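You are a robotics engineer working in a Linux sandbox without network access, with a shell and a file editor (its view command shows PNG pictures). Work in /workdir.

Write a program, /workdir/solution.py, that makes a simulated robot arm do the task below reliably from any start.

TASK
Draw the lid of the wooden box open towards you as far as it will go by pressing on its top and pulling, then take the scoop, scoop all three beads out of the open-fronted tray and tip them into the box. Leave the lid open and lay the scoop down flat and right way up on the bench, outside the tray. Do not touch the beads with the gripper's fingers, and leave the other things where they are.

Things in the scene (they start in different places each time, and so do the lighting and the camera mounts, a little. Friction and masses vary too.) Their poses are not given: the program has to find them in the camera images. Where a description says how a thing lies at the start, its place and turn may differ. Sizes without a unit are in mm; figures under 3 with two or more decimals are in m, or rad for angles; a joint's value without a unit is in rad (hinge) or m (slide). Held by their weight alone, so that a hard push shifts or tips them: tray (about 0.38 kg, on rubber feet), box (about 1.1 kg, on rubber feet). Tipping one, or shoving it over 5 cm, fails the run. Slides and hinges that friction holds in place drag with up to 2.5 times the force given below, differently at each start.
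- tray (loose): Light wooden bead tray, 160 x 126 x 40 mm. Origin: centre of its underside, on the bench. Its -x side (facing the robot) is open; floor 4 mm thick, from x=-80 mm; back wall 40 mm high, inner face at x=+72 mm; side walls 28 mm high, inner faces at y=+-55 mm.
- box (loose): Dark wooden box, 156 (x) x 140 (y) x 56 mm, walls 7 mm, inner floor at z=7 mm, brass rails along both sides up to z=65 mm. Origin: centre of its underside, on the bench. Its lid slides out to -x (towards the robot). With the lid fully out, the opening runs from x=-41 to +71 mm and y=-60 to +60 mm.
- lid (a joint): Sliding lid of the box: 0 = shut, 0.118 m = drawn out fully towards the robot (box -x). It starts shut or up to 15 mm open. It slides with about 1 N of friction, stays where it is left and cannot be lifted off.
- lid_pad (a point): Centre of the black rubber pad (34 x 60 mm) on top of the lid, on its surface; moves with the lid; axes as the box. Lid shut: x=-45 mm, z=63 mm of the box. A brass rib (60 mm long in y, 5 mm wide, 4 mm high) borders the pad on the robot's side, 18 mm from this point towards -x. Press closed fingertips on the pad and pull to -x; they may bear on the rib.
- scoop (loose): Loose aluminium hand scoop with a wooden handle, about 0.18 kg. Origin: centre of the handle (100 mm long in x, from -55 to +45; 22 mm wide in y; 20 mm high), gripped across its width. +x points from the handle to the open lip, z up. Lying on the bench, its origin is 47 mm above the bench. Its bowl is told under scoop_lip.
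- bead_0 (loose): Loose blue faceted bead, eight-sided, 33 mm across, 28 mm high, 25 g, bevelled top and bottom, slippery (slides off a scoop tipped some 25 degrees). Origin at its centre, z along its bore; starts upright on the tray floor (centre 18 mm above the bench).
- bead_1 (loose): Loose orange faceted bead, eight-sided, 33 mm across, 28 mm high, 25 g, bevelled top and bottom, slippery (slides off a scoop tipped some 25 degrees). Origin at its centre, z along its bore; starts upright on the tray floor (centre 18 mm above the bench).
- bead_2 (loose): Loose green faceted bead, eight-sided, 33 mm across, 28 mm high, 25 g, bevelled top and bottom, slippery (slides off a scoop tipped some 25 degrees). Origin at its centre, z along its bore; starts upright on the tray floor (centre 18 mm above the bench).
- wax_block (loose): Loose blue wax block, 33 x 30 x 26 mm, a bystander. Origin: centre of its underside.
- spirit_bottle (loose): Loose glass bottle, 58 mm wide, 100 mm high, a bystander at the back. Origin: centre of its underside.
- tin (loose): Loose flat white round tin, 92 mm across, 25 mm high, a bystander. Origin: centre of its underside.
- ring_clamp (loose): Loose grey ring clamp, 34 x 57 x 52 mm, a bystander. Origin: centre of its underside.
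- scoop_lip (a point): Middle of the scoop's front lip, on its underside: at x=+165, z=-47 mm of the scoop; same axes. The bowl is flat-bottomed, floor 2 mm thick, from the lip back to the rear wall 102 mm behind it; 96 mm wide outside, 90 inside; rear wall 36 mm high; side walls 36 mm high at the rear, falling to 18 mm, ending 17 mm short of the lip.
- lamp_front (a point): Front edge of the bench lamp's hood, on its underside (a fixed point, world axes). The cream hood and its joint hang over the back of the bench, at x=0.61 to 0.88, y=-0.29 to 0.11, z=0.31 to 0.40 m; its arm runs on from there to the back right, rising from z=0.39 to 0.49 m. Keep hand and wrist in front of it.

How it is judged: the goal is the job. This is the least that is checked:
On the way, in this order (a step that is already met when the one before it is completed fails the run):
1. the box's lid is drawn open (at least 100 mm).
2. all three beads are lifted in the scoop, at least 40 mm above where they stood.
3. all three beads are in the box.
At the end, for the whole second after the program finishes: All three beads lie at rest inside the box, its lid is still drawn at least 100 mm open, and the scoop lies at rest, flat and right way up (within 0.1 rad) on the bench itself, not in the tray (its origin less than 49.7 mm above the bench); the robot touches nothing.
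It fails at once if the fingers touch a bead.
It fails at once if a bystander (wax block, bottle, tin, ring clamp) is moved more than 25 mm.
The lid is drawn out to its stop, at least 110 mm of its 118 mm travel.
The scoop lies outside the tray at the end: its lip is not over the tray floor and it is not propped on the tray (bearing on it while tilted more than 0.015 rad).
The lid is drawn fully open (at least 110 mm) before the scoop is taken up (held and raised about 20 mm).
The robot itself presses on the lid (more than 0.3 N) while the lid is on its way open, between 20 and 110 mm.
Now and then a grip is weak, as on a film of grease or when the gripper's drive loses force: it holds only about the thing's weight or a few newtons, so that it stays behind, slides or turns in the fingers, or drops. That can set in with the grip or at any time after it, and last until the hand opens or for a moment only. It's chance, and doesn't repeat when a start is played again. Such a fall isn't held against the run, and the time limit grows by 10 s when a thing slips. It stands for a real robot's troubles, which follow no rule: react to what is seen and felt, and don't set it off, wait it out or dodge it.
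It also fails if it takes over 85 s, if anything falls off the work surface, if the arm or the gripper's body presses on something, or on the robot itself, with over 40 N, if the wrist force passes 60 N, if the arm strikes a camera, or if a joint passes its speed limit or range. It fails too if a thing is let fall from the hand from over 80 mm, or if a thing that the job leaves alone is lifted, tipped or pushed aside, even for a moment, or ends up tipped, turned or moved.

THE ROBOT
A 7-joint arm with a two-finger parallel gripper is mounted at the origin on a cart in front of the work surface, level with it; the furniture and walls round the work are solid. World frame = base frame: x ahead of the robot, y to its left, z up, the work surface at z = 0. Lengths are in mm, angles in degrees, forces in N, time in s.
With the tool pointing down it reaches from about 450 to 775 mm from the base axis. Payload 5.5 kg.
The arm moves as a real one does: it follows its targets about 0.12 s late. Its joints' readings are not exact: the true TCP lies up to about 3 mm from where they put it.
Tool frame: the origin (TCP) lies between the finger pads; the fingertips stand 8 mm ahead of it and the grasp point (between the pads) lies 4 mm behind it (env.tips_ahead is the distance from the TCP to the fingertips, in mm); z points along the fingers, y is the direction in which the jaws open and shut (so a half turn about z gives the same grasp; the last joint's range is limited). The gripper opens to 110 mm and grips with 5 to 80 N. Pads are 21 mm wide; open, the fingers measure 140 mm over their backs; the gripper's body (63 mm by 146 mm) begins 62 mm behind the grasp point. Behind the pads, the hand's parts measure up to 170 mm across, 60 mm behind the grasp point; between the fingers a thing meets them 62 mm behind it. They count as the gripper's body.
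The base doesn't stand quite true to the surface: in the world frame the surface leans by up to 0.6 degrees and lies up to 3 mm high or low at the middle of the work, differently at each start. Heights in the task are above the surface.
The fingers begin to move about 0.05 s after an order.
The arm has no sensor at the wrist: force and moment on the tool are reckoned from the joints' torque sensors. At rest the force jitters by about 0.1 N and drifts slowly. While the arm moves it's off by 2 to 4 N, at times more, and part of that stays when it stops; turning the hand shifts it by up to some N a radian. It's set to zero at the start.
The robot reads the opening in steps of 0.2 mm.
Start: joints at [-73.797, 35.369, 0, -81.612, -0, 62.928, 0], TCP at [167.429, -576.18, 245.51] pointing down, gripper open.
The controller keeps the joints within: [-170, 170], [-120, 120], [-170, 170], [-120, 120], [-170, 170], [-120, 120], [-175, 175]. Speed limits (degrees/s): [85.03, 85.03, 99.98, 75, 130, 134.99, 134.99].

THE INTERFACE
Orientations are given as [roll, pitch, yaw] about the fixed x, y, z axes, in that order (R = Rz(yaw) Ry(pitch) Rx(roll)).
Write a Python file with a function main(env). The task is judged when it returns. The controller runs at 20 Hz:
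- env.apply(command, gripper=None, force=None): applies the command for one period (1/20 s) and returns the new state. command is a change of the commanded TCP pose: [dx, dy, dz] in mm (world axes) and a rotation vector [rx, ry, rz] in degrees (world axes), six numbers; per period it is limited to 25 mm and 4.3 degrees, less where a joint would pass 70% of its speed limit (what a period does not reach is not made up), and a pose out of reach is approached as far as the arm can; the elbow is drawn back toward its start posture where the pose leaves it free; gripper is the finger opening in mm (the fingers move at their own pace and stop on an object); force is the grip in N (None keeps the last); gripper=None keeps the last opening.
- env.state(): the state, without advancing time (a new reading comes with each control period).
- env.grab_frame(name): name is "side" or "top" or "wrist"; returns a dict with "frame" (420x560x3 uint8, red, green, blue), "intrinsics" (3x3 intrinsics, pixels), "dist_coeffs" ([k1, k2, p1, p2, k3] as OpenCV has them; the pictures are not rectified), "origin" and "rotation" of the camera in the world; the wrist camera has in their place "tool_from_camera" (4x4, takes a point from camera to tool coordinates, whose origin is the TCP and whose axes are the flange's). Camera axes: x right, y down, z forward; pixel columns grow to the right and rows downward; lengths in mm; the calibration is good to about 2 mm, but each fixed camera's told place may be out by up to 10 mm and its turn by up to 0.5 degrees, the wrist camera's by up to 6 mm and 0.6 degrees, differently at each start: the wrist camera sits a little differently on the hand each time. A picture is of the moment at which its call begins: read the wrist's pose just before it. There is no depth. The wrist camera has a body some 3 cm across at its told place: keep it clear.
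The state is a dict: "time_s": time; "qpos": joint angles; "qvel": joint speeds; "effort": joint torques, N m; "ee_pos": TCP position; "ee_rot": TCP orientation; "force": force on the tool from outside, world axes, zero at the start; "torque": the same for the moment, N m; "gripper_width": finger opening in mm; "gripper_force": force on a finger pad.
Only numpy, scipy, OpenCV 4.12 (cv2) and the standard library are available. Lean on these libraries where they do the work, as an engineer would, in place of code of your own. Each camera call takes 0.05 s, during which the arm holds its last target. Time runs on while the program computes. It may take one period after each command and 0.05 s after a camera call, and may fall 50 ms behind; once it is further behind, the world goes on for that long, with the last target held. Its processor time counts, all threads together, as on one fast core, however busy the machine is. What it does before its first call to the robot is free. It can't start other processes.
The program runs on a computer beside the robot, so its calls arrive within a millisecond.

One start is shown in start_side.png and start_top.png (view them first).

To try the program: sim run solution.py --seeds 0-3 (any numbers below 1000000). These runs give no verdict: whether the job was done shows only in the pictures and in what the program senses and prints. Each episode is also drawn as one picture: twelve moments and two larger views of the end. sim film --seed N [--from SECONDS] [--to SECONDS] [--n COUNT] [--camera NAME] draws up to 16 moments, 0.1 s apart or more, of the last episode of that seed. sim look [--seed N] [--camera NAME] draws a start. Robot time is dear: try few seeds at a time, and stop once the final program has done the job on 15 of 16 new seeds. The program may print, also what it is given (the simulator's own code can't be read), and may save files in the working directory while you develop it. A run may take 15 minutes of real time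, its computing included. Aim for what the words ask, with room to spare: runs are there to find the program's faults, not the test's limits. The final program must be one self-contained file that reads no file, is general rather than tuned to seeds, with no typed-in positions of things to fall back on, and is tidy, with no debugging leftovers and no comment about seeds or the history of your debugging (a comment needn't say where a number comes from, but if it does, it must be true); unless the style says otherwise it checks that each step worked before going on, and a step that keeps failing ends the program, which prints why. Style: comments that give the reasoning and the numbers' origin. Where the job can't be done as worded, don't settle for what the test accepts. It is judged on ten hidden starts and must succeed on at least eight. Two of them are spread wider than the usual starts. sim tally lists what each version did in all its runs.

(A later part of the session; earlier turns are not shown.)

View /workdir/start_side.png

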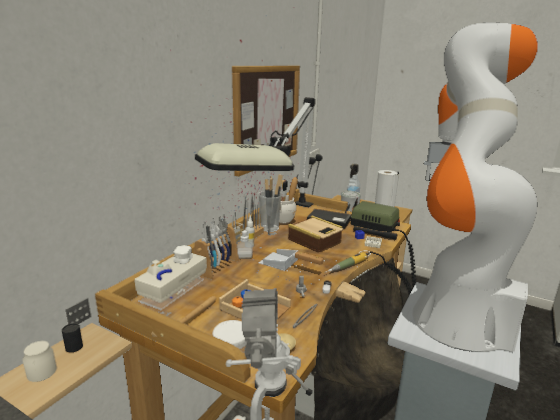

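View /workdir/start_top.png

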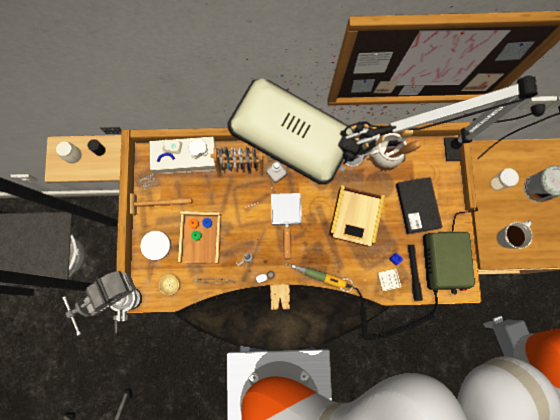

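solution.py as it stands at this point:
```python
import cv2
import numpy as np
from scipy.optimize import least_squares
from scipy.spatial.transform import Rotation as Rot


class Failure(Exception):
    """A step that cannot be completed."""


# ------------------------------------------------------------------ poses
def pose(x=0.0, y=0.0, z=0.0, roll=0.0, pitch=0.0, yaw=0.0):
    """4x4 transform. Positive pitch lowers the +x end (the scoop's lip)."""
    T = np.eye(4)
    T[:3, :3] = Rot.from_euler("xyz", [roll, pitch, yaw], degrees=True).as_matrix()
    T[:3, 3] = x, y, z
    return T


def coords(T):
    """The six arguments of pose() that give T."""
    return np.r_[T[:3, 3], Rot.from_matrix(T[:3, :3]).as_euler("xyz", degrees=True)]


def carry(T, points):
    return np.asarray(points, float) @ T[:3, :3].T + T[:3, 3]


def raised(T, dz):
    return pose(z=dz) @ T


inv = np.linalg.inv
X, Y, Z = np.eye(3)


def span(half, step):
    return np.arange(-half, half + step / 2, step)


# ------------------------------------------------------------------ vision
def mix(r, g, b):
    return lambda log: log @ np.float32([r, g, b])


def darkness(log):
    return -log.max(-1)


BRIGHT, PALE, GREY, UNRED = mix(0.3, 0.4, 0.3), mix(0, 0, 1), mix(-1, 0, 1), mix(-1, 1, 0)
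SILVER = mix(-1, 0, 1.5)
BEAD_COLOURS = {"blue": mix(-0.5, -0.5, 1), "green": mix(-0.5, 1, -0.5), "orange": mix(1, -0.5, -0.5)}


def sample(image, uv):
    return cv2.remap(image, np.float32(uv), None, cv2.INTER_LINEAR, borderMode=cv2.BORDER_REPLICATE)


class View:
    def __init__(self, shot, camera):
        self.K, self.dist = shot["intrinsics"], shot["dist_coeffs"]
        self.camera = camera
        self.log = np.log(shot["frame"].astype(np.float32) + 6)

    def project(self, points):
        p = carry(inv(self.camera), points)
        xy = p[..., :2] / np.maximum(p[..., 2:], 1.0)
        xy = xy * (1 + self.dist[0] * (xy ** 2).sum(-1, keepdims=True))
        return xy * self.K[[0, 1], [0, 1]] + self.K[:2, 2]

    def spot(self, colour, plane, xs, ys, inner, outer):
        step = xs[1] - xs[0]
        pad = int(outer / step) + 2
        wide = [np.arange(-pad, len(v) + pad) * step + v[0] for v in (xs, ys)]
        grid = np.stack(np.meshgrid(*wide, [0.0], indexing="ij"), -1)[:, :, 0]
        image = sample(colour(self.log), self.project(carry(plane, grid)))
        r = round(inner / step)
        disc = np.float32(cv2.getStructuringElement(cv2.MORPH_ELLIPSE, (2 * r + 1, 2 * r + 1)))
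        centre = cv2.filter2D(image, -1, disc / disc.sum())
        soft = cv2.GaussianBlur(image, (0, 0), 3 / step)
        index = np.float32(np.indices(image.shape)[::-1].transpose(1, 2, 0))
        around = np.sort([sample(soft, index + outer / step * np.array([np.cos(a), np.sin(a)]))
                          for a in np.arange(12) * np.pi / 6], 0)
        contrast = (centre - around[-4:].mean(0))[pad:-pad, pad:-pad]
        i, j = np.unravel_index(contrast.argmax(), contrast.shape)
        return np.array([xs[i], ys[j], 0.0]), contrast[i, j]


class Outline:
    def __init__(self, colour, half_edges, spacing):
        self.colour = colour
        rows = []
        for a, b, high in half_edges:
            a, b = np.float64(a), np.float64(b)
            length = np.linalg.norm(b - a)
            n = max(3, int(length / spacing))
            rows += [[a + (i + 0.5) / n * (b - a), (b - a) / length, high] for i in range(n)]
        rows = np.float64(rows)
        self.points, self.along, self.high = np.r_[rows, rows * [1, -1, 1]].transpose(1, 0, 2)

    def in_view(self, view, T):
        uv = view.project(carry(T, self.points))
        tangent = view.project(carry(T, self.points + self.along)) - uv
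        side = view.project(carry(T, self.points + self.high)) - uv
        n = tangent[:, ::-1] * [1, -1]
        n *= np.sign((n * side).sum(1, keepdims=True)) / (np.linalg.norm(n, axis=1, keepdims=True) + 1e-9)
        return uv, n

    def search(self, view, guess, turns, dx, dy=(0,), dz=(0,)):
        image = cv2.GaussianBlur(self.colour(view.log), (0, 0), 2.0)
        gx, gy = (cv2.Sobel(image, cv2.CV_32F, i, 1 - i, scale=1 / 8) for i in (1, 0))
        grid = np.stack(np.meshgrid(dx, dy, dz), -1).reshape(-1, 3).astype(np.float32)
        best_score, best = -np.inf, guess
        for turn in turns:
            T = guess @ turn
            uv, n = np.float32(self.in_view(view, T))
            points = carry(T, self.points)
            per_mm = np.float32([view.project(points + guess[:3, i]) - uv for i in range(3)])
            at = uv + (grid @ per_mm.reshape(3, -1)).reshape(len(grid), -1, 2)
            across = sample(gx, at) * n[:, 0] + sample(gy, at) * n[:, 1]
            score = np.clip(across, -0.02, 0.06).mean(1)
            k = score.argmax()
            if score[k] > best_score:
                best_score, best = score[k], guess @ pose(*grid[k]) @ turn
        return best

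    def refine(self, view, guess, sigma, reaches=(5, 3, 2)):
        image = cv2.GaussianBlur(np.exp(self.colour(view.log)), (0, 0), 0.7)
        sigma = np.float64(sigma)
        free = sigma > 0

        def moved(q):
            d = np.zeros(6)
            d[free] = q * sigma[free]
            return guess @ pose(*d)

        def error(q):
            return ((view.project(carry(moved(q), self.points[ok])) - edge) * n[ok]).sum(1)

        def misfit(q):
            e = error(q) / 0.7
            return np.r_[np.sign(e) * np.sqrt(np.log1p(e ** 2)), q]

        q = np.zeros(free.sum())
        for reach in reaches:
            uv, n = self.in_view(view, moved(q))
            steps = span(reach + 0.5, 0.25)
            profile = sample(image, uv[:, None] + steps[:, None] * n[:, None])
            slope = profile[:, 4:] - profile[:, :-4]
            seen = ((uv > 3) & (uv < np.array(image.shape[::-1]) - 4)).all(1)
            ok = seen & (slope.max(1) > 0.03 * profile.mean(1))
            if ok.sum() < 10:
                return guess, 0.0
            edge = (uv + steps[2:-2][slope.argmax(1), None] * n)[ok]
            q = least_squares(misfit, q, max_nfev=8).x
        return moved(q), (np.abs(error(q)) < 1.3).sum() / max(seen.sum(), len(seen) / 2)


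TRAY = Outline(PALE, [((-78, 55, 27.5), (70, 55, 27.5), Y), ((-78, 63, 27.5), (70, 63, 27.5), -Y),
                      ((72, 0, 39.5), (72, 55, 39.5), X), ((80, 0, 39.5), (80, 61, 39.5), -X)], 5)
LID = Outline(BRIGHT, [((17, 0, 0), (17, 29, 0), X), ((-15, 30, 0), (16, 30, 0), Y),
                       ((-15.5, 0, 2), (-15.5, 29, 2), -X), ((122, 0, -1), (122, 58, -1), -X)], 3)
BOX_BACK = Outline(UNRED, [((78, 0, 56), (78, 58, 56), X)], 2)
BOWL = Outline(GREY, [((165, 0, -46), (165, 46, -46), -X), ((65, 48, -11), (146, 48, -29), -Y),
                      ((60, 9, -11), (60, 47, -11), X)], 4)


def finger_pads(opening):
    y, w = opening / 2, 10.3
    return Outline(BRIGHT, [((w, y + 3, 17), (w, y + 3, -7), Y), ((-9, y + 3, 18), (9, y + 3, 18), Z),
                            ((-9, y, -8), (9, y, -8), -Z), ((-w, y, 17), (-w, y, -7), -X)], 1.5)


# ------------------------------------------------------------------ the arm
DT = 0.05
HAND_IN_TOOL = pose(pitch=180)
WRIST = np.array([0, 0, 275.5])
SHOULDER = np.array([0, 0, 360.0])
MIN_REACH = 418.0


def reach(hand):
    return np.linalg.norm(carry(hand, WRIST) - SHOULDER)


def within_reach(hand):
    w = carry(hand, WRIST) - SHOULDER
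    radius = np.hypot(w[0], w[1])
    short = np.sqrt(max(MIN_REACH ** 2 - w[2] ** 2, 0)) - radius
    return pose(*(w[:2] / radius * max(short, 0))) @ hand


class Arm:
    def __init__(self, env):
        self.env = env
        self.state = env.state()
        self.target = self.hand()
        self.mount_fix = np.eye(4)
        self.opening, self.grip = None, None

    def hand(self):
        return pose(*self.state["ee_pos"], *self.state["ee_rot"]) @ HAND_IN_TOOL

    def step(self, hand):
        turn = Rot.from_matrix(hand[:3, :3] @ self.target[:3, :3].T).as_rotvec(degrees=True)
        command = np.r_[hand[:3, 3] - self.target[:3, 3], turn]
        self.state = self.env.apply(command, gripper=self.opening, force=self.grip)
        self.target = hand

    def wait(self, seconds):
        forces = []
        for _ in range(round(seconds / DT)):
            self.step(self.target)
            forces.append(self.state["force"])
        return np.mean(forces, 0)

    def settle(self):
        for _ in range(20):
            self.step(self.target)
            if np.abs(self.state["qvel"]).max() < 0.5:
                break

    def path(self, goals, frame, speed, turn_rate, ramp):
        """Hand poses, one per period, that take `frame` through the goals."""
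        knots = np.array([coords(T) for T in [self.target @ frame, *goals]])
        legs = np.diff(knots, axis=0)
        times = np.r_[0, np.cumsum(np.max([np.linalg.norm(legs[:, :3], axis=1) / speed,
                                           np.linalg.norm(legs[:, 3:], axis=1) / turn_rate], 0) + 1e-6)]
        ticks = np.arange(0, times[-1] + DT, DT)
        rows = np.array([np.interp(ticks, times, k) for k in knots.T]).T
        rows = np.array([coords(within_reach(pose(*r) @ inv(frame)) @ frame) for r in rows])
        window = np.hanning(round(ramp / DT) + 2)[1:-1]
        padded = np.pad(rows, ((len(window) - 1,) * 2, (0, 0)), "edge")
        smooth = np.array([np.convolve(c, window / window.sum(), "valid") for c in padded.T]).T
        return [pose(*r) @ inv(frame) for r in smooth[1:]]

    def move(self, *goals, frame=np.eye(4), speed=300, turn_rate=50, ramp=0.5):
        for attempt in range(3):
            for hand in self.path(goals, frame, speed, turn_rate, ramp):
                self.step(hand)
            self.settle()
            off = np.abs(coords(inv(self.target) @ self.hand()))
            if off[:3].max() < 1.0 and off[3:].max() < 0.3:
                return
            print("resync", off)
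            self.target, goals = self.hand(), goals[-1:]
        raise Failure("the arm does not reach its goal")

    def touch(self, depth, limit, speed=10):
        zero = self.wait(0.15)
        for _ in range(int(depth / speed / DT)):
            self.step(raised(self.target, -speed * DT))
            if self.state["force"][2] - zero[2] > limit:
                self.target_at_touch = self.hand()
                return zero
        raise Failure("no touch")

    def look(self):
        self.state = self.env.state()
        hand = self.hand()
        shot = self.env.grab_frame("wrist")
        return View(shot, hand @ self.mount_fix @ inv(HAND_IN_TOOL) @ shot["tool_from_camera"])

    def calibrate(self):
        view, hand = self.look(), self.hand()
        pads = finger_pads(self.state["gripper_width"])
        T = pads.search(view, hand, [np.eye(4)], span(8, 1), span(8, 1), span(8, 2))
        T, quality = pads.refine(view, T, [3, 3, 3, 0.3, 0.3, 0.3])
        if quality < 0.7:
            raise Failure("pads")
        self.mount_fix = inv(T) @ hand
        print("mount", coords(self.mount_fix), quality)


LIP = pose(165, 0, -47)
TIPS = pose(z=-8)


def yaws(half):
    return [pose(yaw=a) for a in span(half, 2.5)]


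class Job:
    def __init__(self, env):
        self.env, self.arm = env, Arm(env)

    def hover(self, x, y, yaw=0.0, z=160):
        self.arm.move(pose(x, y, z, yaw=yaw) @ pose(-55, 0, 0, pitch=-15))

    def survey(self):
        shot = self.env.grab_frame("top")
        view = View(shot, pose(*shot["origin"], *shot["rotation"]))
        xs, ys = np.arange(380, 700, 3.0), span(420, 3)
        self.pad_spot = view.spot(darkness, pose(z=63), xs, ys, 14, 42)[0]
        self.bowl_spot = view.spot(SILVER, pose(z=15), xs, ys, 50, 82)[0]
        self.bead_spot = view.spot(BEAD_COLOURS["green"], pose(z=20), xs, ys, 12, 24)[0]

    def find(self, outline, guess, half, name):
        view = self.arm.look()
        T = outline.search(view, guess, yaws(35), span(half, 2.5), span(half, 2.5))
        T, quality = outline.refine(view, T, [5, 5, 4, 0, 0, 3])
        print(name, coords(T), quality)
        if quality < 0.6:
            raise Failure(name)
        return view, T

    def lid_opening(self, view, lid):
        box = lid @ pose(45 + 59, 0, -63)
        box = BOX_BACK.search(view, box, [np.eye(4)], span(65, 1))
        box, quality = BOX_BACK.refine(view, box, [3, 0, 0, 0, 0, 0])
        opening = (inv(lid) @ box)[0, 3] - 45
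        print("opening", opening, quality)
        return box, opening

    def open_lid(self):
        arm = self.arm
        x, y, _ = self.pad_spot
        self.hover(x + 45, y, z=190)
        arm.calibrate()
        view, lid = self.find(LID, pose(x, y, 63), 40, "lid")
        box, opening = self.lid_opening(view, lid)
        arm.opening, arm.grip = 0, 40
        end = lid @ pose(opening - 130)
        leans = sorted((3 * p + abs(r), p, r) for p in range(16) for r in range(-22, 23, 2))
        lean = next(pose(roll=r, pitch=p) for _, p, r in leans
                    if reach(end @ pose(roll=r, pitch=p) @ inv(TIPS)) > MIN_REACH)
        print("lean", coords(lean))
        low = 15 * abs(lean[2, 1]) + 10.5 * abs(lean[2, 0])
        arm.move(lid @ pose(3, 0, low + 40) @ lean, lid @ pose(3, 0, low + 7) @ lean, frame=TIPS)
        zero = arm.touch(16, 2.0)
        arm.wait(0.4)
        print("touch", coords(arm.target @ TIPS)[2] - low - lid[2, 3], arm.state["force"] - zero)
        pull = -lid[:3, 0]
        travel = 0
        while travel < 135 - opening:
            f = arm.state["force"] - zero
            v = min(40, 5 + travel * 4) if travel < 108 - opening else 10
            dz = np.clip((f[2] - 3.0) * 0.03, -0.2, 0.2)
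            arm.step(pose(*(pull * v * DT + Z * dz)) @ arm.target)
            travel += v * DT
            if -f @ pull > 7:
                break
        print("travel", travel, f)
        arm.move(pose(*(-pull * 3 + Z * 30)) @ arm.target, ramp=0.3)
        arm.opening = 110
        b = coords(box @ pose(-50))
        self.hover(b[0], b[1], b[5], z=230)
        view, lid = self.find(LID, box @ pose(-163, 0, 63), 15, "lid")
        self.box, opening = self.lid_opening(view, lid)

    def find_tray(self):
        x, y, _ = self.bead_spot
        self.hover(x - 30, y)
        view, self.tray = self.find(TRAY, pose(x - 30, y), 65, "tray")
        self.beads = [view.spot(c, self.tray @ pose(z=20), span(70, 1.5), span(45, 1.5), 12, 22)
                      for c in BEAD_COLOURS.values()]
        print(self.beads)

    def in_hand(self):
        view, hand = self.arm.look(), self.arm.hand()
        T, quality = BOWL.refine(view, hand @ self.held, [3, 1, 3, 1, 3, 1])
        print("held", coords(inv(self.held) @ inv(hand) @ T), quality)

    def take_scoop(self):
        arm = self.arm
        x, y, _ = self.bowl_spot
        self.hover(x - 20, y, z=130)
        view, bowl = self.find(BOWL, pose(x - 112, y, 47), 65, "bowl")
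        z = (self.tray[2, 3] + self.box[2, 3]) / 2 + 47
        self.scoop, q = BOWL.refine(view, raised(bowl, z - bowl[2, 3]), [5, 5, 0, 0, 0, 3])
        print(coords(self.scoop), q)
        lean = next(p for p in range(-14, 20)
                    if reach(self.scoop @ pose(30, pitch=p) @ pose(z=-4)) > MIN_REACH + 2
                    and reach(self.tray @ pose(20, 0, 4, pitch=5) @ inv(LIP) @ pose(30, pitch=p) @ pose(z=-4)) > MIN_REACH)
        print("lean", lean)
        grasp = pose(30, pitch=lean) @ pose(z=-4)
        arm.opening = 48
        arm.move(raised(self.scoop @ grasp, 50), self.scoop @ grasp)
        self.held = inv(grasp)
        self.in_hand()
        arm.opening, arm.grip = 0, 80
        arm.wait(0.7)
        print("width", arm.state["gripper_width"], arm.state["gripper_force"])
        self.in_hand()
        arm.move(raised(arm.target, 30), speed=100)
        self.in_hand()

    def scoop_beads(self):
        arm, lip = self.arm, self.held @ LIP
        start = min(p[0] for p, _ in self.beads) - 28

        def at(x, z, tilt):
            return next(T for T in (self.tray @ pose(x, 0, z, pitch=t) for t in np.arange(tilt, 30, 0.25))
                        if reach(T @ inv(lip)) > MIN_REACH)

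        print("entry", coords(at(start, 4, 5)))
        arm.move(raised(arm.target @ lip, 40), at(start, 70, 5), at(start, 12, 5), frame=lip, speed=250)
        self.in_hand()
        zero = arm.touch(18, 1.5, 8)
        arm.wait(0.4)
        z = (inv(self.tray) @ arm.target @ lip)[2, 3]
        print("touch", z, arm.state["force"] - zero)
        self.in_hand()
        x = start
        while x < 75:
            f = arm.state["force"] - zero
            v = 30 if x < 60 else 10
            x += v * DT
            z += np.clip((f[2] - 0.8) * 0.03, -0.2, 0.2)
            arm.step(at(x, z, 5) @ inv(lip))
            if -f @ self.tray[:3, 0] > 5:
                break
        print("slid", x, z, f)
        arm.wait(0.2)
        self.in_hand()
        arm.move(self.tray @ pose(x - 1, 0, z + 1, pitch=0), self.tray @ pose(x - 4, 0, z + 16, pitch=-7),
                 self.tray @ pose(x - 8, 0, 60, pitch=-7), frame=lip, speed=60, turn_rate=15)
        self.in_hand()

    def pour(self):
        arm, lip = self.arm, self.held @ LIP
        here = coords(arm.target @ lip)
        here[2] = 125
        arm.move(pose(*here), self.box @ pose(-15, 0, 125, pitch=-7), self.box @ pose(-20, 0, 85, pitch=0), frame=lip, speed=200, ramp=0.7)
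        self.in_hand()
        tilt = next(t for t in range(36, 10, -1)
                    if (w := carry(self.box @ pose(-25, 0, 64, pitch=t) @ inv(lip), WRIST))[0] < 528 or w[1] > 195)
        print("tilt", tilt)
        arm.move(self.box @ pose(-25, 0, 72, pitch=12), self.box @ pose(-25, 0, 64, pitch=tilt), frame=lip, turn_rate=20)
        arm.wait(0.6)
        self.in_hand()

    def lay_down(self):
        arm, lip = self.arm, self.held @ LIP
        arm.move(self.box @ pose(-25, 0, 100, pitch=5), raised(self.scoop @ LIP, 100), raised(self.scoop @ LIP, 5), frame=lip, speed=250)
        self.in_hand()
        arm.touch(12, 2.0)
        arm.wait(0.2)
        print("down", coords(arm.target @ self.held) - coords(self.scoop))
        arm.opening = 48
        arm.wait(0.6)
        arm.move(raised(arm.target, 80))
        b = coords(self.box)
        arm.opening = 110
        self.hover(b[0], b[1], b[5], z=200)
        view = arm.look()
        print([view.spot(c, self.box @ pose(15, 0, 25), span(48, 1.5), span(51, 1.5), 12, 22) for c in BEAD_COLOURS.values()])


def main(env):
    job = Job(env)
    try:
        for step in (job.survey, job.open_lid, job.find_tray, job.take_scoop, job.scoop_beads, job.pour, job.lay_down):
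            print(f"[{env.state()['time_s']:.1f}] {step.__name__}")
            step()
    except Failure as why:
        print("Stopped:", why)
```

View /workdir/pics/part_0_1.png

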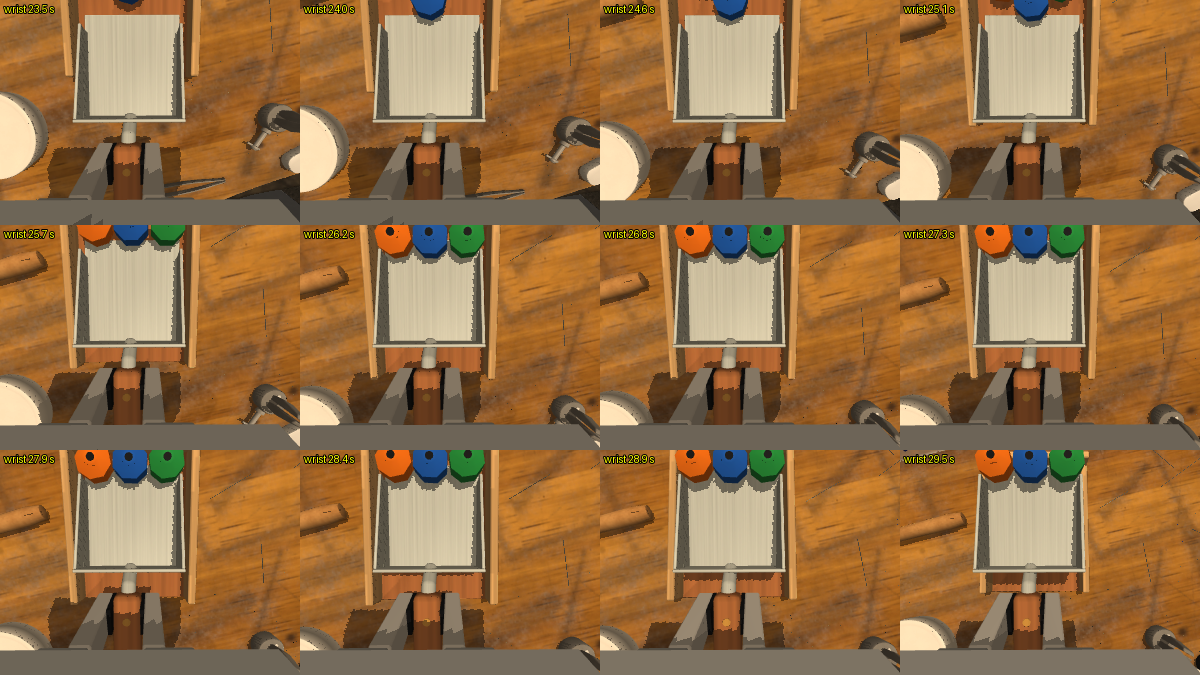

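```bash
cd /workdir; python3 - <<'E'
import pickle,numpy as np,cv2
from solution import *
np.set_printoptions(precision=1,suppress=True,linewidth=200)
log,shots=pickle.load(open('d/r_341090.pkl','rb'))
fix=pose(2.54,-3.85,-0.58,-0.17,0.01,-0.16)
held=inv(pose(30,pitch=-14)@pose(z=-4))
out=[]
for i in (11,12,13):
    f=shots[i]
    v=View(f,fix@inv(HAND_IN_TOOL)@f['tool_from_camera'])
    xs=np.arange(175,115,-.2);ys=np.arange(65,-65,-.2)
    row=[]
    for z in (-25,-17):
        g=np.stack(np.meshgrid(xs,ys,[z],indexing='ij'),-1)[:,:,0]
        I=sample(np.ascontiguousarray(f['frame'][...,::-1]),v.project(carry(held,g)))
        for x in (165,155,145,135): cv2.line(I,(0,(175-x)*5),(650,(175-x)*5),(255,0,255))
        row.append(I)
    out.append(np.hstack(row))
cv2.imwrite('m.png',np.vstack(out))
E
```

View /workdir/m.png

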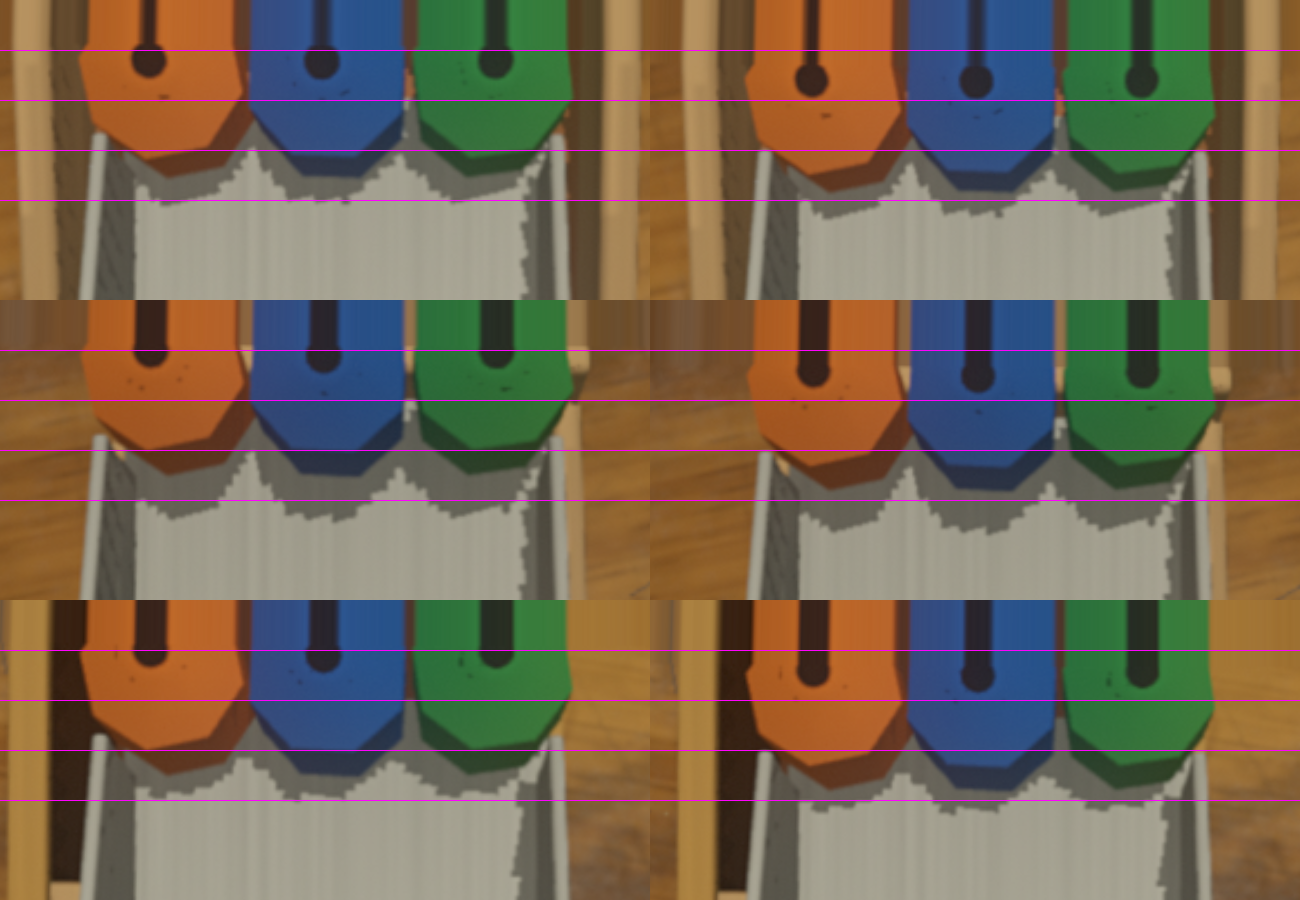

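```bash
cd /workdir; python3 - <<'E'
s=open('solution.py').read()
head=s[:s.index('# ------------------------------------------------------------------ the arm')]
head=head.replace('''def finger_pads''','''BOWL_WALLS = Outline(GREY, [((63, 48, -11), (130, 48, -25.5), -Y), ((60, 9, -11), (60, 47, -11), X)], 4)


def finger_pads''').replace('''# ------------------------------------------------------------------ poses''','''class Slip(Exception):
    """The scoop has moved in the fingers or left them."""


# ------------------------------------------------------------------ poses''')
open('head.py','w').write(head)
E
cat > body.py <<'E'
# ------------------------------------------------------------------ the arm
DT = 0.05
HAND_IN_TOOL = pose(pitch=180)
WRIST = np.array([0, 0, 275.5])
SHOULDER = np.array([0, 0, 360.0])
MIN_REACH = 418.0


def reach(hand):
    return np.linalg.norm(carry(hand, WRIST) - SHOULDER)


def within_reach(hand):
    w = carry(hand, WRIST) - SHOULDER
    radius = np.hypot(w[0], w[1])
    short = np.sqrt(max(MIN_REACH ** 2 - w[2] ** 2, 0)) - radius
    return pose(*(w[:2] / radius * max(short, 0))) @ hand


def clears_lamp(hand):
    w = carry(hand, WRIST)
    return np.linalg.norm(w - np.clip(w, [610, -600, 310], [880, 110, 400])) > 85


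class Arm:
    def __init__(self, env):
        self.env = env
        self.state = env.state()
        self.target = self.hand()
        self.mount_fix = np.eye(4)
        self.opening, self.grip = None, None
        self.watch, self.watched_at = None, 0.0

    def hand(self):
        return pose(*self.state["ee_pos"], *self.state["ee_rot"]) @ HAND_IN_TOOL

    def step(self, hand):
        turn = Rot.from_matrix(hand[:3, :3] @ self.target[:3, :3].T).as_rotvec(degrees=True)
        command = np.r_[hand[:3, 3] - self.target[:3, 3], turn]
        self.state = self.env.apply(command, gripper=self.opening, force=self.grip)
        self.target = hand
        if self.watch and self.state["time_s"] - self.watched_at > 0.33:
            self.watched_at = self.state["time_s"]
            self.watch()

    def wait(self, seconds):
        forces = []
        for _ in range(round(seconds / DT)):
            self.step(self.target)
            forces.append(self.state["force"])
        return np.mean(forces, 0)

    def settle(self):
        for _ in range(20):
            self.step(self.target)
            if np.abs(self.state["qvel"]).max() < 0.7:
                break

    def path(self, goals, frame, speed, turn_rate, ramp):
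        knots = np.array([coords(T) for T in [self.target @ frame, *goals]])
        legs = np.diff(knots, axis=0)
        durations = np.maximum(np.linalg.norm(legs[:, :3], axis=1) / speed,
                               np.linalg.norm(legs[:, 3:], axis=1) / turn_rate)
        times = np.r_[0, np.cumsum(durations + 1e-6)]
        ticks = np.arange(0, times[-1] + DT, DT)
        rows = np.array([np.interp(ticks, times, k) for k in knots.T]).T
        back = inv(frame)
        rows[1:] = [coords(within_reach(pose(*r) @ back) @ frame) for r in rows[1:]]
        window = np.hanning(round(ramp / DT) + 2)[1:-1]
        padded = np.pad(rows, ((len(window) - 1,) * 2, (0, 0)), "edge")
        smooth = np.array([np.convolve(c, window / window.sum(), "valid") for c in padded.T]).T
        return (pose(*r) @ back for r in smooth[1:])

    def move(self, *goals, frame=np.eye(4), speed=300, turn_rate=50, ramp=0.5):
        for _ in range(3):
            for hand in self.path(goals, frame, speed, turn_rate, ramp):
                self.step(hand)
            self.settle()
            off = np.abs(coords(inv(self.target) @ self.hand()))
            if off[:3].max() < 1.0 and off[3:].max() < 0.3:
                return
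            print("resync", off)
            self.target, goals, speed = self.hand(), goals[-1:], speed / 2
        raise Failure("the arm does not get to where it is sent")

    def touch(self, depth, speed, rise):
        """Goes down until the upward force jumps by `rise`. Returns the force
        reading from just before, or None if nothing was met."""
        history = [self.wait(0.1)] * 8
        for _ in range(int(depth / speed / DT)):
            self.step(raised(self.target, -speed * DT))
            history.append(self.state["force"])
            free = np.mean(history[-9:-4], 0)
            if history[-1][2] - free[2] > rise:
                self.step(raised(self.target, self.hand()[2, 3] - self.target[2, 3]))
                return free
        return None

    def look(self, in_hand=False):
        self.state = self.env.state()
        hand = np.eye(4) if in_hand else self.hand()
        shot = self.env.grab_frame("wrist")
        return View(shot, hand @ self.mount_fix @ inv(HAND_IN_TOOL) @ shot["tool_from_camera"])

    def calibrate(self):
        view = self.look(in_hand=True)
        pads = finger_pads(self.state["gripper_width"])
        T = pads.search(view, np.eye(4), [np.eye(4)], span(8, 1), span(8, 1), span(8, 2))
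        T, quality = pads.refine(view, T, [3, 3, 3, 0.3, 0.3, 0.3])
        print("mount", coords(inv(T)), quality)
        if quality < 0.6:
            raise Failure("the finger pads cannot be made out in the wrist picture")
        self.mount_fix = inv(T) @ self.mount_fix


LIP = pose(165, 0, -47)
TIPS = pose(z=-8)
GRIP = pose(32)


def yaws(half):
    return [pose(yaw=a) for a in span(half, 2.5)]


def grasp(lean):
    return GRIP @ pose(pitch=lean) @ pose(z=-4)


class Job:
    def __init__(self, env):
        self.env, self.arm = env, Arm(env)
        self.held = None

    def say(self, *text):
        print(f"[{self.env.state()['time_s']:4.1f} s]", *text)

    def hover(self, x, y, z, yaw=0.0):
        self.arm.move(pose(min(x, 580), y, z, yaw=yaw) @ pose(-55, pitch=-15))

    def overhead(self, colour, z, inner, outer):
        shot = self.env.grab_frame("top")
        view = View(shot, pose(*shot["origin"], *shot["rotation"]))
        return view.spot(colour, pose(z=z), np.arange(380, 700, 3.0), span(420, 3), inner, outer)[0][:2]

    def survey(self):
        self.pad_spot = self.overhead(darkness, 63, 14, 42)
        self.bowl_spot = self.overhead(SILVER, 15, 50, 82)
        self.bead_spot = self.overhead(BEAD_COLOURS["green"], 20, 12, 24)

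    def find(self, outline, guess, half, turn, name):
        view = self.arm.look()
        T = outline.search(view, guess, yaws(turn), span(half, 2.5), span(half, 2.5))
        T, quality = outline.refine(view, T, [5, 5, 4, 0, 0, 3])
        print(name, coords(T), quality)
        if quality < 0.6:
            raise Failure(f"the {name} is not found")
        return view, T

    # ---- lid
    def measure_lid(self, guess, half, turn, openings):
        view, self.lid = self.find(LID, guess, half, turn, "lid")
        box = BOX_BACK.search(view, self.lid @ pose(45, 0, -63), [np.eye(4)], openings)
        self.box, quality = BOX_BACK.refine(view, box, [3, 0, 0, 0, 0, 0])
        print("opening", (inv(self.lid) @ self.box)[0, 3] - 45, quality)
        return (inv(self.lid) @ self.box)[0, 3] - 45

    def pull_lid(self, opening):
        arm, lid = self.arm, self.lid
        arm.opening, arm.grip = 0, 40
        stroke = 118 - opening
        leans = sorted((3 * p + abs(r), p, r) for p in range(25) for r in range(-22, 23, 2))
        lean = next(T for T in (pose(roll=r, pitch=p) for _, p, r in leans)
                    if reach(lid @ pose(-stroke - 12) @ T @ inv(TIPS)) > MIN_REACH)
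        low = 15 * abs(lean[2, 1]) + 10.5 * abs(lean[2, 0])
        arm.move(lid @ pose(2, 0, low + 40) @ lean, lid @ pose(2, 0, low + 4) @ lean, frame=TIPS)
        zero = arm.touch(12, 3.5, 2.5)
        if zero is None:
            raise Failure("the fingertips do not meet the lid")
        print("lean", coords(lean)[3:5], "touch", coords(arm.target @ TIPS)[2] - low - lid[2, 3])
        out, travel, drag, L = -lid[:3, 0], 0.0, [], []
        while travel < stroke + 20:
            force = arm.state["force"] - zero
            L.append([force[2], 2 * arm.state["gripper_force"], -force @ out])
            drag.append(-force @ out)
            if travel > stroke - 8 and drag[-1] > np.median(drag[-16:]) + 3.5:
                break
            speed = min(45, 5 + 4 * travel, max(8, 3 * (stroke - 4 - travel)))
            travel += speed * DT
            dz = np.clip(0.008 * (force[2] - 3.0), -0.1, 0.1)
            arm.step(pose(*(out * speed * DT + Z * dz)) @ arm.target)
        print("travel", travel - stroke, "press/pad/drag", np.percentile(L, [10, 50, 90], axis=0).T.ravel(), L[-1])
        arm.step(pose(*(-2 * out + 0.5 * Z)) @ arm.target)
        arm.move(raised(arm.target, 25), ramp=0.25)
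        arm.opening = 110
        return travel

    def open_lid(self):
        x, y = self.pad_spot
        self.hover(x + 45, y, 190)
        self.arm.calibrate()
        opening = self.measure_lid(pose(x, y, 63), 40, 35, np.arange(-3, 19.0))
        for _ in range(3):
            self.pull_lid(opening)
            x, y, _, _, _, yaw = coords(self.box @ pose(-55))
            self.hover(x, y, 220, yaw)
            lid = LID.search(self.arm.look(), self.box @ pose(-110, 0, 63), [np.eye(4)], span(70, 2), span(6, 2))
            opening = self.measure_lid(lid, 5, 2.5, (inv(lid) @ self.box)[0, 3] - 45 + span(15, 1))
            if opening > 114:
                return self.say(f"lid open {opening:.0f} mm")
        raise Failure("the lid does not come fully open")

    # ---- tray
    def find_tray(self, x, y):
        self.hover(x, y, 160)
        view, self.tray = self.find(TRAY, pose(x, y), 65, 35, "tray")
        beads = [view.spot(c, self.tray @ pose(z=20), span(70, 1.5), span(45, 1.5), 12, 22)
                 for c in BEAD_COLOURS.values()]
        print("beads", [(p[:2], round(float(c), 2)) for p, c in beads])
        self.front_bead = min(p[0] for p, _ in beads)

    # ---- scoop
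    def find_scoop(self, x, y):
        self.hover(x - 20, y, 130)
        view, scoop = self.find(BOWL, pose(x - 112, y, 47), 65, 35, "scoop")
        height = (self.tray[2, 3] + self.box[2, 3]) / 2 + 47
        return BOWL.refine(view, raised(scoop, height - scoop[2, 3]), [5, 5, 0, 0, 0, 3])[0]

    def pour_pose(self, tilt):
        return self.box @ pose(-28, 0, 67, pitch=tilt)

    def take_scoop(self, scoop):
        arm = self.arm
        at_wall = self.tray @ pose(55, 0, 4, pitch=5) @ inv(LIP)
        reachable = [p for p in range(-20, 30) if min(reach(T @ grasp(p)) for T in (scoop, at_wall)) > MIN_REACH]
        wanted = next((p for p in range(-12, -20, -1) if clears_lamp(self.pour_pose(35) @ inv(LIP) @ grasp(p))), -20)
        lean = max(wanted, reachable[0])
        arm.opening = 46
        arm.move(raised(scoop @ grasp(lean), 45), scoop @ grasp(lean))
        arm.opening, arm.grip = 0, 80
        arm.wait(0.6)
        self.held = inv(grasp(lean))
        self.seen, quality = BOWL_WALLS.refine(arm.look(in_hand=True), self.held, [3, 1, 3, 1, 1, 1])
        print("lean", lean, wanted, "width", arm.state["gripper_width"], coords(inv(self.held) @ self.seen), quality)
        if not 18 < arm.state["gripper_width"] < 26 or quality < 0.6:
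            raise Failure("the handle is not between the fingers")
        arm.watch = self.check_hold
        self.worst = np.zeros(7)

    def check_hold(self):
        view = self.arm.look(in_hand=True)
        T, quality = BOWL_WALLS.refine(view, self.seen, [2, 0.5, 1, 0.5, 3, 0.5], (6, 2))
        change = coords(inv(self.seen @ GRIP) @ T @ GRIP)
        self.worst = np.maximum(self.worst, np.r_[np.abs(change), 1 - quality])
        if quality < 0.5 or np.abs(change[:3]).max() > 3 or abs(change[4]) > 2.5:
            print("SLIP", change, quality, self.arm.state["gripper_width"], self.arm.state["gripper_force"])
            raise Slip

    def beads_in_bowl(self):
        view = self.arm.look(in_hand=True)
        xs, ys = np.arange(66, 158.0), span(42, 1)
        grid = np.stack(np.meshgrid(xs, ys, [-30.0], indexing="ij"), -1)[:, :, 0]
        uv = view.project(carry(self.held, grid))
        patch = sample(view.log, uv)
        patch -= np.median(patch[:30, 20:-20], (0, 1))
        chroma = np.array([c(patch) for c in BEAD_COLOURS.values()])
        rears = []
        for k in range(3):
            mask = (chroma.argmax(0) == k) & (chroma[k] > 0.45) & (uv[..., 1] > 0)
            mask = cv2.morphologyEx(np.uint8(mask), cv2.MORPH_OPEN, np.ones((3, 9), np.uint8))
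            rears.append(xs[mask.any(1)][0] if mask.any() else np.inf)
        print("rears", rears)
        return sum(r < 147 for r in rears)

    def lip_in_tray(self, x, z, y=0.0):
        lip = self.held @ LIP
        for tilt in np.arange(4, 35, 0.5):
            T = self.tray @ pose(x, y, z, pitch=tilt)
            if reach(T @ inv(lip)) > MIN_REACH:
                return T
        raise Failure("the tray is too near the robot")

    def scoop_beads(self):
        arm, lip = self.arm, self.held @ LIP
        x = self.front_bead - 26
        arm.move(raised(arm.target @ lip, 25), frame=lip, speed=80, ramp=0.3)
        arm.move(raised(arm.target @ lip, 45), self.lip_in_tray(x, 70), self.lip_in_tray(x, 9), frame=lip, speed=220)
        zero = arm.touch(12, 6, 2.0)
        if zero is None:
            raise Failure("the lip does not meet the tray's floor")
        floor = z = (inv(self.tray) @ arm.target @ lip)[2, 3]
        print("entry", coords(self.lip_in_tray(x, 4))[4], "touch", z)
        push = []
        while x < 72:
            force = arm.state["force"] - zero
            push.append(-force @ self.tray[:3, 0])
            if x > 58 and min(push[-3:]) > np.median(push) + 1.5:
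                break
            x += (35 if x < 50 else 15) * DT
            z = np.clip(z + 0.03 * (force[2] - 1.0), floor - 1.0, floor + 1.0)
            arm.step(self.lip_in_tray(x, z) @ inv(lip))
        print("slid", x, z - floor, np.array(push[-25:]) - np.median(push))
        arm.move(self.tray @ pose(x, 0, z + 1), self.tray @ pose(x - 1, 0, z + 13, pitch=-6),
                 self.tray @ pose(x - 10, 0, z + 20, pitch=-6), frame=lip, speed=50, turn_rate=15, ramp=0.4)
        if self.beads_in_bowl() < 3:
            raise Failure("beads not in")

    def pour(self):
        arm, lip = self.arm, self.held @ LIP
        here = arm.target @ lip
        arm.move(raised(here, 125 - here[2, 3]), self.box @ pose(-10, 0, 125, pitch=-6),
                 self.box @ pose(-10, 0, 88, pitch=-4), frame=lip, speed=160, ramp=0.7)
        self.beads_in_bowl()
        tilt = next(t for t in range(36, 0, -1) if clears_lamp(self.pour_pose(t) @ inv(lip)))
        print("tilt", tilt)
        arm.move(self.box @ pose(-18, 0, 74, pitch=8), self.pour_pose(tilt), frame=lip, speed=100, turn_rate=22)
        arm.wait(0.3)
        for _ in range(4):
            if self.beads_in_bowl() == 0:
                return
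            rest = arm.target
            for k in range(1, 25):
                arm.step(pose(*(self.box[:3, 0] * 8 * np.sin(k * np.pi / 4))) @ rest)
            arm.wait(0.3)
        raise Failure("beads stick")

    def lay_down(self):
        arm, lip = self.arm, self.held @ LIP
        arm.move(self.box @ pose(-25, 0, 95, pitch=8), raised(self.home @ LIP, 95), raised(self.home @ LIP, 3), frame=lip, speed=220)
        arm.touch(8, 5, 2.5)
        print("down", coords(arm.target @ self.held) - coords(self.home), "worst", self.worst)
        arm.watch = None
        arm.opening = 46
        arm.wait(0.5)
        arm.move(raised(arm.target, 70), ramp=0.4)

    def check(self):
        x, y, _, _, _, yaw = coords(self.box @ pose(-20))
        self.arm.opening = 110
        self.hover(x, y, 200, yaw)
        view = self.arm.look()
        print([view.spot(c, self.box @ pose(15, 0, 25), span(48, 1.5), span(51, 1.5), 12, 22) for c in BEAD_COLOURS.values()])

    def run(self):
        self.survey()
        self.open_lid()
        self.find_tray(self.bead_spot[0] - 30, self.bead_spot[1])
        self.home = self.find_scoop(*self.bowl_spot)
        try:
            self.take_scoop(self.home)
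            self.say("taken")
            self.scoop_beads()
            self.say("scooped")
            self.pour()
            self.say("poured")
            self.lay_down()
        except Slip:
            self.say("slip")
            self.arm.watch = None
            for _ in range(6):
                self.arm.wait(0.2)
                self.arm.look()
            return
        self.check()


def main(env):
    try:
        Job(env).run()
    except Failure as why:
        print("Stopped:", why)
E
cat > go.sh <<'E'
cat head.py body.py > solution.py; cat solution.py tail.py > dev.py; sim run dev.py --seeds $1 | sed 's/np.float64//g; s/array//g; s/np.float32//g'
E
sh go.sh 18-23
```

```text
seed 18: ran (50.24 s, 0.34 s of it while the program computed)
  peaks (forces smoothed over 0.04 s; joint_speed as a share of its limit): {'wrist_N': 8.21, 'joint_speed': 0.63}
  printed:
    mount [ 3.42  1.1  -3.77  0.04 -0.03  0.26] 1.0
    lid [447.72 222.97  66.36   0.     0.    14.85] 1.0
    opening 9.508408764998592 1.0
    lean [-20.   0.] touch -2.423009255378865
    travel 9.321213325501304 press/pad/drag [-0.6   1.56  2.54  2.36  3.14  4.11  2.56  3.36  4.24] [(2.440833579685672), 5.662844762991881, (6.780480980679603)]
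    lid [342.26 195.67  65.31   0.     0.    14.59] 1.0
    opening 118.14780305321187 1.0
    [14.8 s] lid open 118 mm
    tray [ 522.24 -244.72    2.17    0.      0.      4.24] 0.9567901234567902
    beads [(([ 53., -24.]), 1.26), (([54.5, 21. ]), 0.59), (([  0.5, -16.5]), 0.38)]
    scoop [462.86 -28.18  53.83   0.     0.   -11.7 ] 1.0
    lean -12 -12 width 21.538 [-0.7  -0.29 -0.07 -0.03 -1.42  0.16] 1.0
    [21.3 s] taken
    entry 4.000000000000005 touch 2.257909765421303
    slid 72.5 0.9930387849927711 [-0.49 -0.04  0.22  0.59 -0.29 -0.76 -0.57 -0.53 -0.22 -0.27  0.03 -0.29 -0.18  0.26 -0.16 -0.83 -0.56 -0.24  0.1  -0.37  0.42  0.56  0.86  0.24 -0.36]
    rears [(131.0), (133.0), (112.0)]
    [32.2 s] scooped
    rears [(131.0), (133.0), (104.0)]
    tilt 36
    rears [inf, inf, inf]
    [41.2 s] poured
    down [ 0.    0.    0.31  0.    0.   -0.  ] worst [0.44 0.25 0.98 0.11 1.   0.25 0.25]
    [(([ 42. , -31.5,   0. ]), (1.3467925)), (([37.5, 45. ,  0. ]), (0.70892346)), (([  1.5, -31.5,   0. ]), (0.31471378))]
    tag 290688 t=48.9 q4min -119.0 q6min 11.7
seed 19: ran (23.97 s, 0.23 s of it while the program computed)
  peaks (forces smoothed over 0.04 s; joint_speed as a share of its limit): {'wrist_N': 6.76, 'joint_speed': 0.64}
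  printed:
    mount [ 1.59 -2.91  0.41  0.08  0.1   0.35] 1.0
    lid [480.68 245.34  65.91   0.     0.     2.21] 1.0
    opening 8.210110407716684 1.0
    lean [0. 0.] touch -1.5604513971161253
    travel 9.103951867116862 press/pad/drag [0.21 1.53 3.06 2.13 3.08 3.59 1.93 3.64 4.56] [(0.9855373581312118), 5.428090162824901, (7.865591530890059)]
    lid [370.77 241.32  64.     0.     0.     2.09] 1.0
    opening 119.0179311367582 1.0
    [15.0 s] lid open 119 mm
    tray [ 533.39 -236.7    -0.48    0.      0.    -18.84] 0.9876543209876543
    beads [(([ 48.5, -22.5]), 1.34), (([50., 18.]), 0.49), (([  3.5, -13.5]), 0.32)]
    scoop [429.15  30.64  52.04   0.     0.     8.76] 1.0
    lean -10 -12 width 22.022 [-2.42 -0.31  0.48 -0.16 -1.58  0.11] 1.0
    [20.7 s] taken
    SLIP [-0.31  0.06 -1.57 -0.01  2.56 -0.11] 1.0 21.538 80.00260591506958
    [21.2 s] slip
    tag 306020 t=22.7 q4min -119.0 q6min 12.2
seed 20: ran (48.89 s, 0.29 s of it while the program computed)
  peaks (forces smoothed over 0.04 s; joint_speed as a share of its limit): {'wrist_N': 6.6, 'joint_speed': 0.68}
  printed:
    mount [-0.16  0.45 -1.96 -0.06 -0.13 -0.18] 1.0
    lid [495.25 186.75  64.55   0.     0.    15.13] 1.0
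    opening 6.489039563562983 0.15517241379310345
    lean [0. 3.] touch -1.8969614191376394
    travel 20.392464587738345 press/pad/drag [0.72 1.64 3.05 1.49 3.5  6.5  1.07 2.25 5.68] [(2.4059220825295706), 6.568833023256957, (5.960255950261902)]
    lid [375.51 154.54  63.78   0.     0.    14.98] 1.0
    opening 117.73314036722212 0.43103448275862066
    [15.7 s] lid open 118 mm
    tray [ 550.91 -240.28    3.9     0.      0.      3.59] 0.9567901234567902
    beads [(([45.5, 24. ]), 1.12), (([ 51.5, -22.5]), 0.51), (([  2., -15.]), 0.25)]
    scoop [429.26  -9.56  52.02   0.     0.    -1.88] 1.0
    lean -9 -12 width 21.538 [-0.86 -0.22 -1.36 -0.16 -1.34 -0.07] 1.0
    [22.3 s] taken
    entry 3.999999999999993 touch 3.439743136351062
    slid 68.5 0.7352826420436989 [ 0.95  1.45  1.11  0.   -0.28 -0.66 -0.04  0.37  0.23  0.55  1.31  0.56  1.26  1.11  0.65  0.88  0.9   0.48  0.75  1.34  1.39  1.47  2.37  2.07  1.89]
    rears [(135.0), (135.0), (112.0)]
    [32.5 s] scooped
    rears [(135.0), (135.0), (112.0)]
    tilt 36
    rears [inf, inf, inf]
    [40.9 s] poured
    down [ 0.   -0.    0.37  0.    0.    0.  ] worst [0.33 0.28 0.73 0.11 0.62 0.21 0.35]
    [(([31.5, 45. ,  0. ]), (1.2035732)), (([ 30. , -43.5,   0. ]), (0.5158287)), (([-40.5,  18. ,   0. ]), (0.31390125))]
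    tag 328719 t=47.5 q4min -119.1 q6min 13.9
seed 21: ran (47.2 s, 0.3 s of it while the program computed)
  peaks (forces smoothed over 0.04 s; joint_speed as a share of its limit): {'wrist_N': 7.48, 'joint_speed': 0.64}
  printed:
    mount [-1.68  0.4  -0.88  0.31  0.05 -0.07] 1.0
    lid [ 536.58 -253.95   67.66    0.      0.      3.91] 1.0
    opening 8.996208192506856 1.0
    lean [0. 0.] touch -1.0019245548360516
    travel 8.035500020280821 press/pad/drag [2.11 3.87 4.92 2.13 4.94 5.32 2.66 3.73 4.47] [(2.1012144382900693), 6.140684491256252, (7.903077310171467)]
    lid [ 428.12 -261.13   68.87    0.      0.      3.68] 1.0
    opening 116.60129756271431 1.0
    [13.4 s] lid open 117 mm
    tray [548.15 255.84   1.8    0.     0.     2.17] 0.9938271604938271
    beads [(([47., 24.]), 1.4), (([ 54.5, -21. ]), 0.63), (([ 0.5, -4.5]), 0.32)]
    scoop [438.18 -53.56  52.87   0.     0.   -10.59] 1.0
    lean -12 -20 width 21.538 [-0.6  -0.25 -0.35 -0.12 -0.84  0.07] 1.0
    [19.4 s] taken
    entry 4.000000000000005 touch 4.381286821043304
    slid 72.5 -0.09122435733724998 [-0.21 -0.04  0.18 -0.04  0.35  0.56  1.21  1.65  0.98  1.24  1.12  1.23  1.06  0.98  0.84 -0.11 -0.47 -1.06 -1.25 -0.83 -0.22 -0.02 -0.1   0.04 -0.46]
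    rears [(131.0), (131.0), (111.0)]
    [30.3 s] scooped
    rears [(131.0), (131.0), (111.0)]
    tilt 26
    rears [inf, inf, inf]
    [38.9 s] poured
    down [ 0.    0.    0.28  0.    0.   -0.  ] worst [0.35 0.31 0.48 0.11 0.76 0.23 0.1 ]
    [(([37.5, 22.5,  0. ]), (1.2214128)), (([ 40.5, -46.5,   0. ]), (0.6105867)), (([-21.,   6.,   0.]), (0.22720724))]
    tag 343520 t=45.8 q4min -118.9 q6min 10.5
seed 22: ran (46.46 s, 0.31 s of it while the program computed)
  peaks (forces smoothed over 0.04 s; joint_speed as a share of its limit): {'wrist_N': 9.23, 'joint_speed': 0.66}
  printed:
    mount [ 2.53  1.    2.42 -0.01  0.06 -0.21] 1.0
    lid [502.   161.83  63.06   0.     0.    10.4 ] 1.0
    opening 7.742981738984781 0.9827586206896551
    lean [-2.  2.] touch -1.6787726422088767
    travel 20.214474516203012 press/pad/drag [1.81 2.71 3.97 2.66 4.06 7.   0.85 2.64 6.1 ] [(2.3720398543729786), 7.340864267007419, (5.867028216447763)]
    lid [383.04 139.63  63.45   0.     0.    10.3 ] 1.0
    opening 117.19915809660466 1.0
    [15.7 s] lid open 117 mm
    tray [ 530.41 -169.94    0.34    0.      0.      7.95] 1.0
    beads [(([ 3.5, 16.5]), 1.41), (([ 50., -24.]), 0.63), (([45.5, 22.5]), 0.17)]
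    scoop [480.12 -37.96  50.37   0.     0.    15.29] 1.0
    lean -12 -12 width 21.538 [-1.45  0.05 -0.9   0.04 -1.13 -0.08] 1.0
    [20.7 s] taken
    entry 9.000000000000012 touch 4.631998692204633
    slid 72.0 0.02500587499403739 [-0.51 -0.41 -0.16  0.02  0.3   0.58  0.11  0.42 -0.17  0.08 -0.12 -0.93 -0.39 -0.37 -0.16  0.35  0.27 -0.06  0.21  0.42  0.26  0.26  0.47  0.95  1.27]
    rears [(113.0), (131.0), (130.0)]
    [30.8 s] scooped
    rears [(113.0), (131.0), (130.0)]
    tilt 36
    rears [inf, inf, inf]
    [38.5 s] poured
    down [ 0.   -0.    0.09  0.    0.    0.  ] worst [0.49 0.37 0.56 0.09 0.72 0.32 0.25]
    [(([-16.5,   3. ,   0. ]), (1.3545172)), (([ 37.5, -43.5,   0. ]), (0.6426101)), (([27., 45.,  0.]), (0.18215108))]
    tag 336974 t=45.1 q4min -119.6 q6min 8.1
seed 23: ran (30.49 s, 0.34 s of it while the program computed)
  peaks (forces smoothed over 0.04 s; joint_speed as a share of its limit): {'wrist_N': 22.07, 'joint_speed': 0.63}
  printed:
    mount [ 1.35  0.75 -4.43  0.32 -0.14  0.11] 1.0
    lid [ 470.72 -203.22   68.37    0.      0.      7.8 ] 1.0
    opening 8.570347911227032 1.0
    lean [2. 0.] touch -1.5211416686833417
    travel 20.36423517945306 press/pad/drag [0.79 2.1  3.15 1.99 3.54 5.68 1.72 3.02 7.34] [(1.424809344469054), 5.899628863674025, (8.401695900612461)]
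    lid [ 350.01 -220.41   68.29    0.      0.      7.85] 1.0
    opening 117.0766437702116 1.0
    [14.4 s] lid open 117 mm
    tray [598.31 157.05   3.43   0.     0.     4.57] 1.0
    beads [(([ 48.5, -21. ]), 1.25), (([47. , 19.5]), 0.59), (([0.5, 0. ]), 0.32)]
    scoop [444.4  -26.18  54.46   0.     0.    -2.79] 1.0
    lean -12 -12 width 21.538 [-1.25  0.14 -1.2  -0.01 -1.46 -0.23] 1.0
    [19.7 s] taken
    entry 3.999999999999993 touch 7.517590506988192
    slid 72.5 0.9358606275020502 [ 0.28  0.82  1.49  1.2   0.26 -0.79 -0.58 -0.26  0.02 -0.79 -0.24  0.09 -0.58 -1.14 -0.32  0.29  0.02 -0.13  0.31  0.17  0.    0.1   0.8   0.16  0.64]
    rears [inf, inf, inf]
    Stopped: beads not in
    tag 308560 t=29.1 q4min -119.1 q6min 10.5
seed 18 drawn, picture: /workdir/pics/film_12_18.png
seed 19 drawn, picture: /workdir/pics/film_12_19.png
seed 20 drawn, picture: /workdir/pics/film_12_20.png
seed 21 drawn, picture: /workdir/pics/film_12_21.png
seed 22 drawn, picture: /workdir/pics/film_12_22.png
seed 23 drawn, picture: /workdir/pics/film_12_23.png
6 run
```

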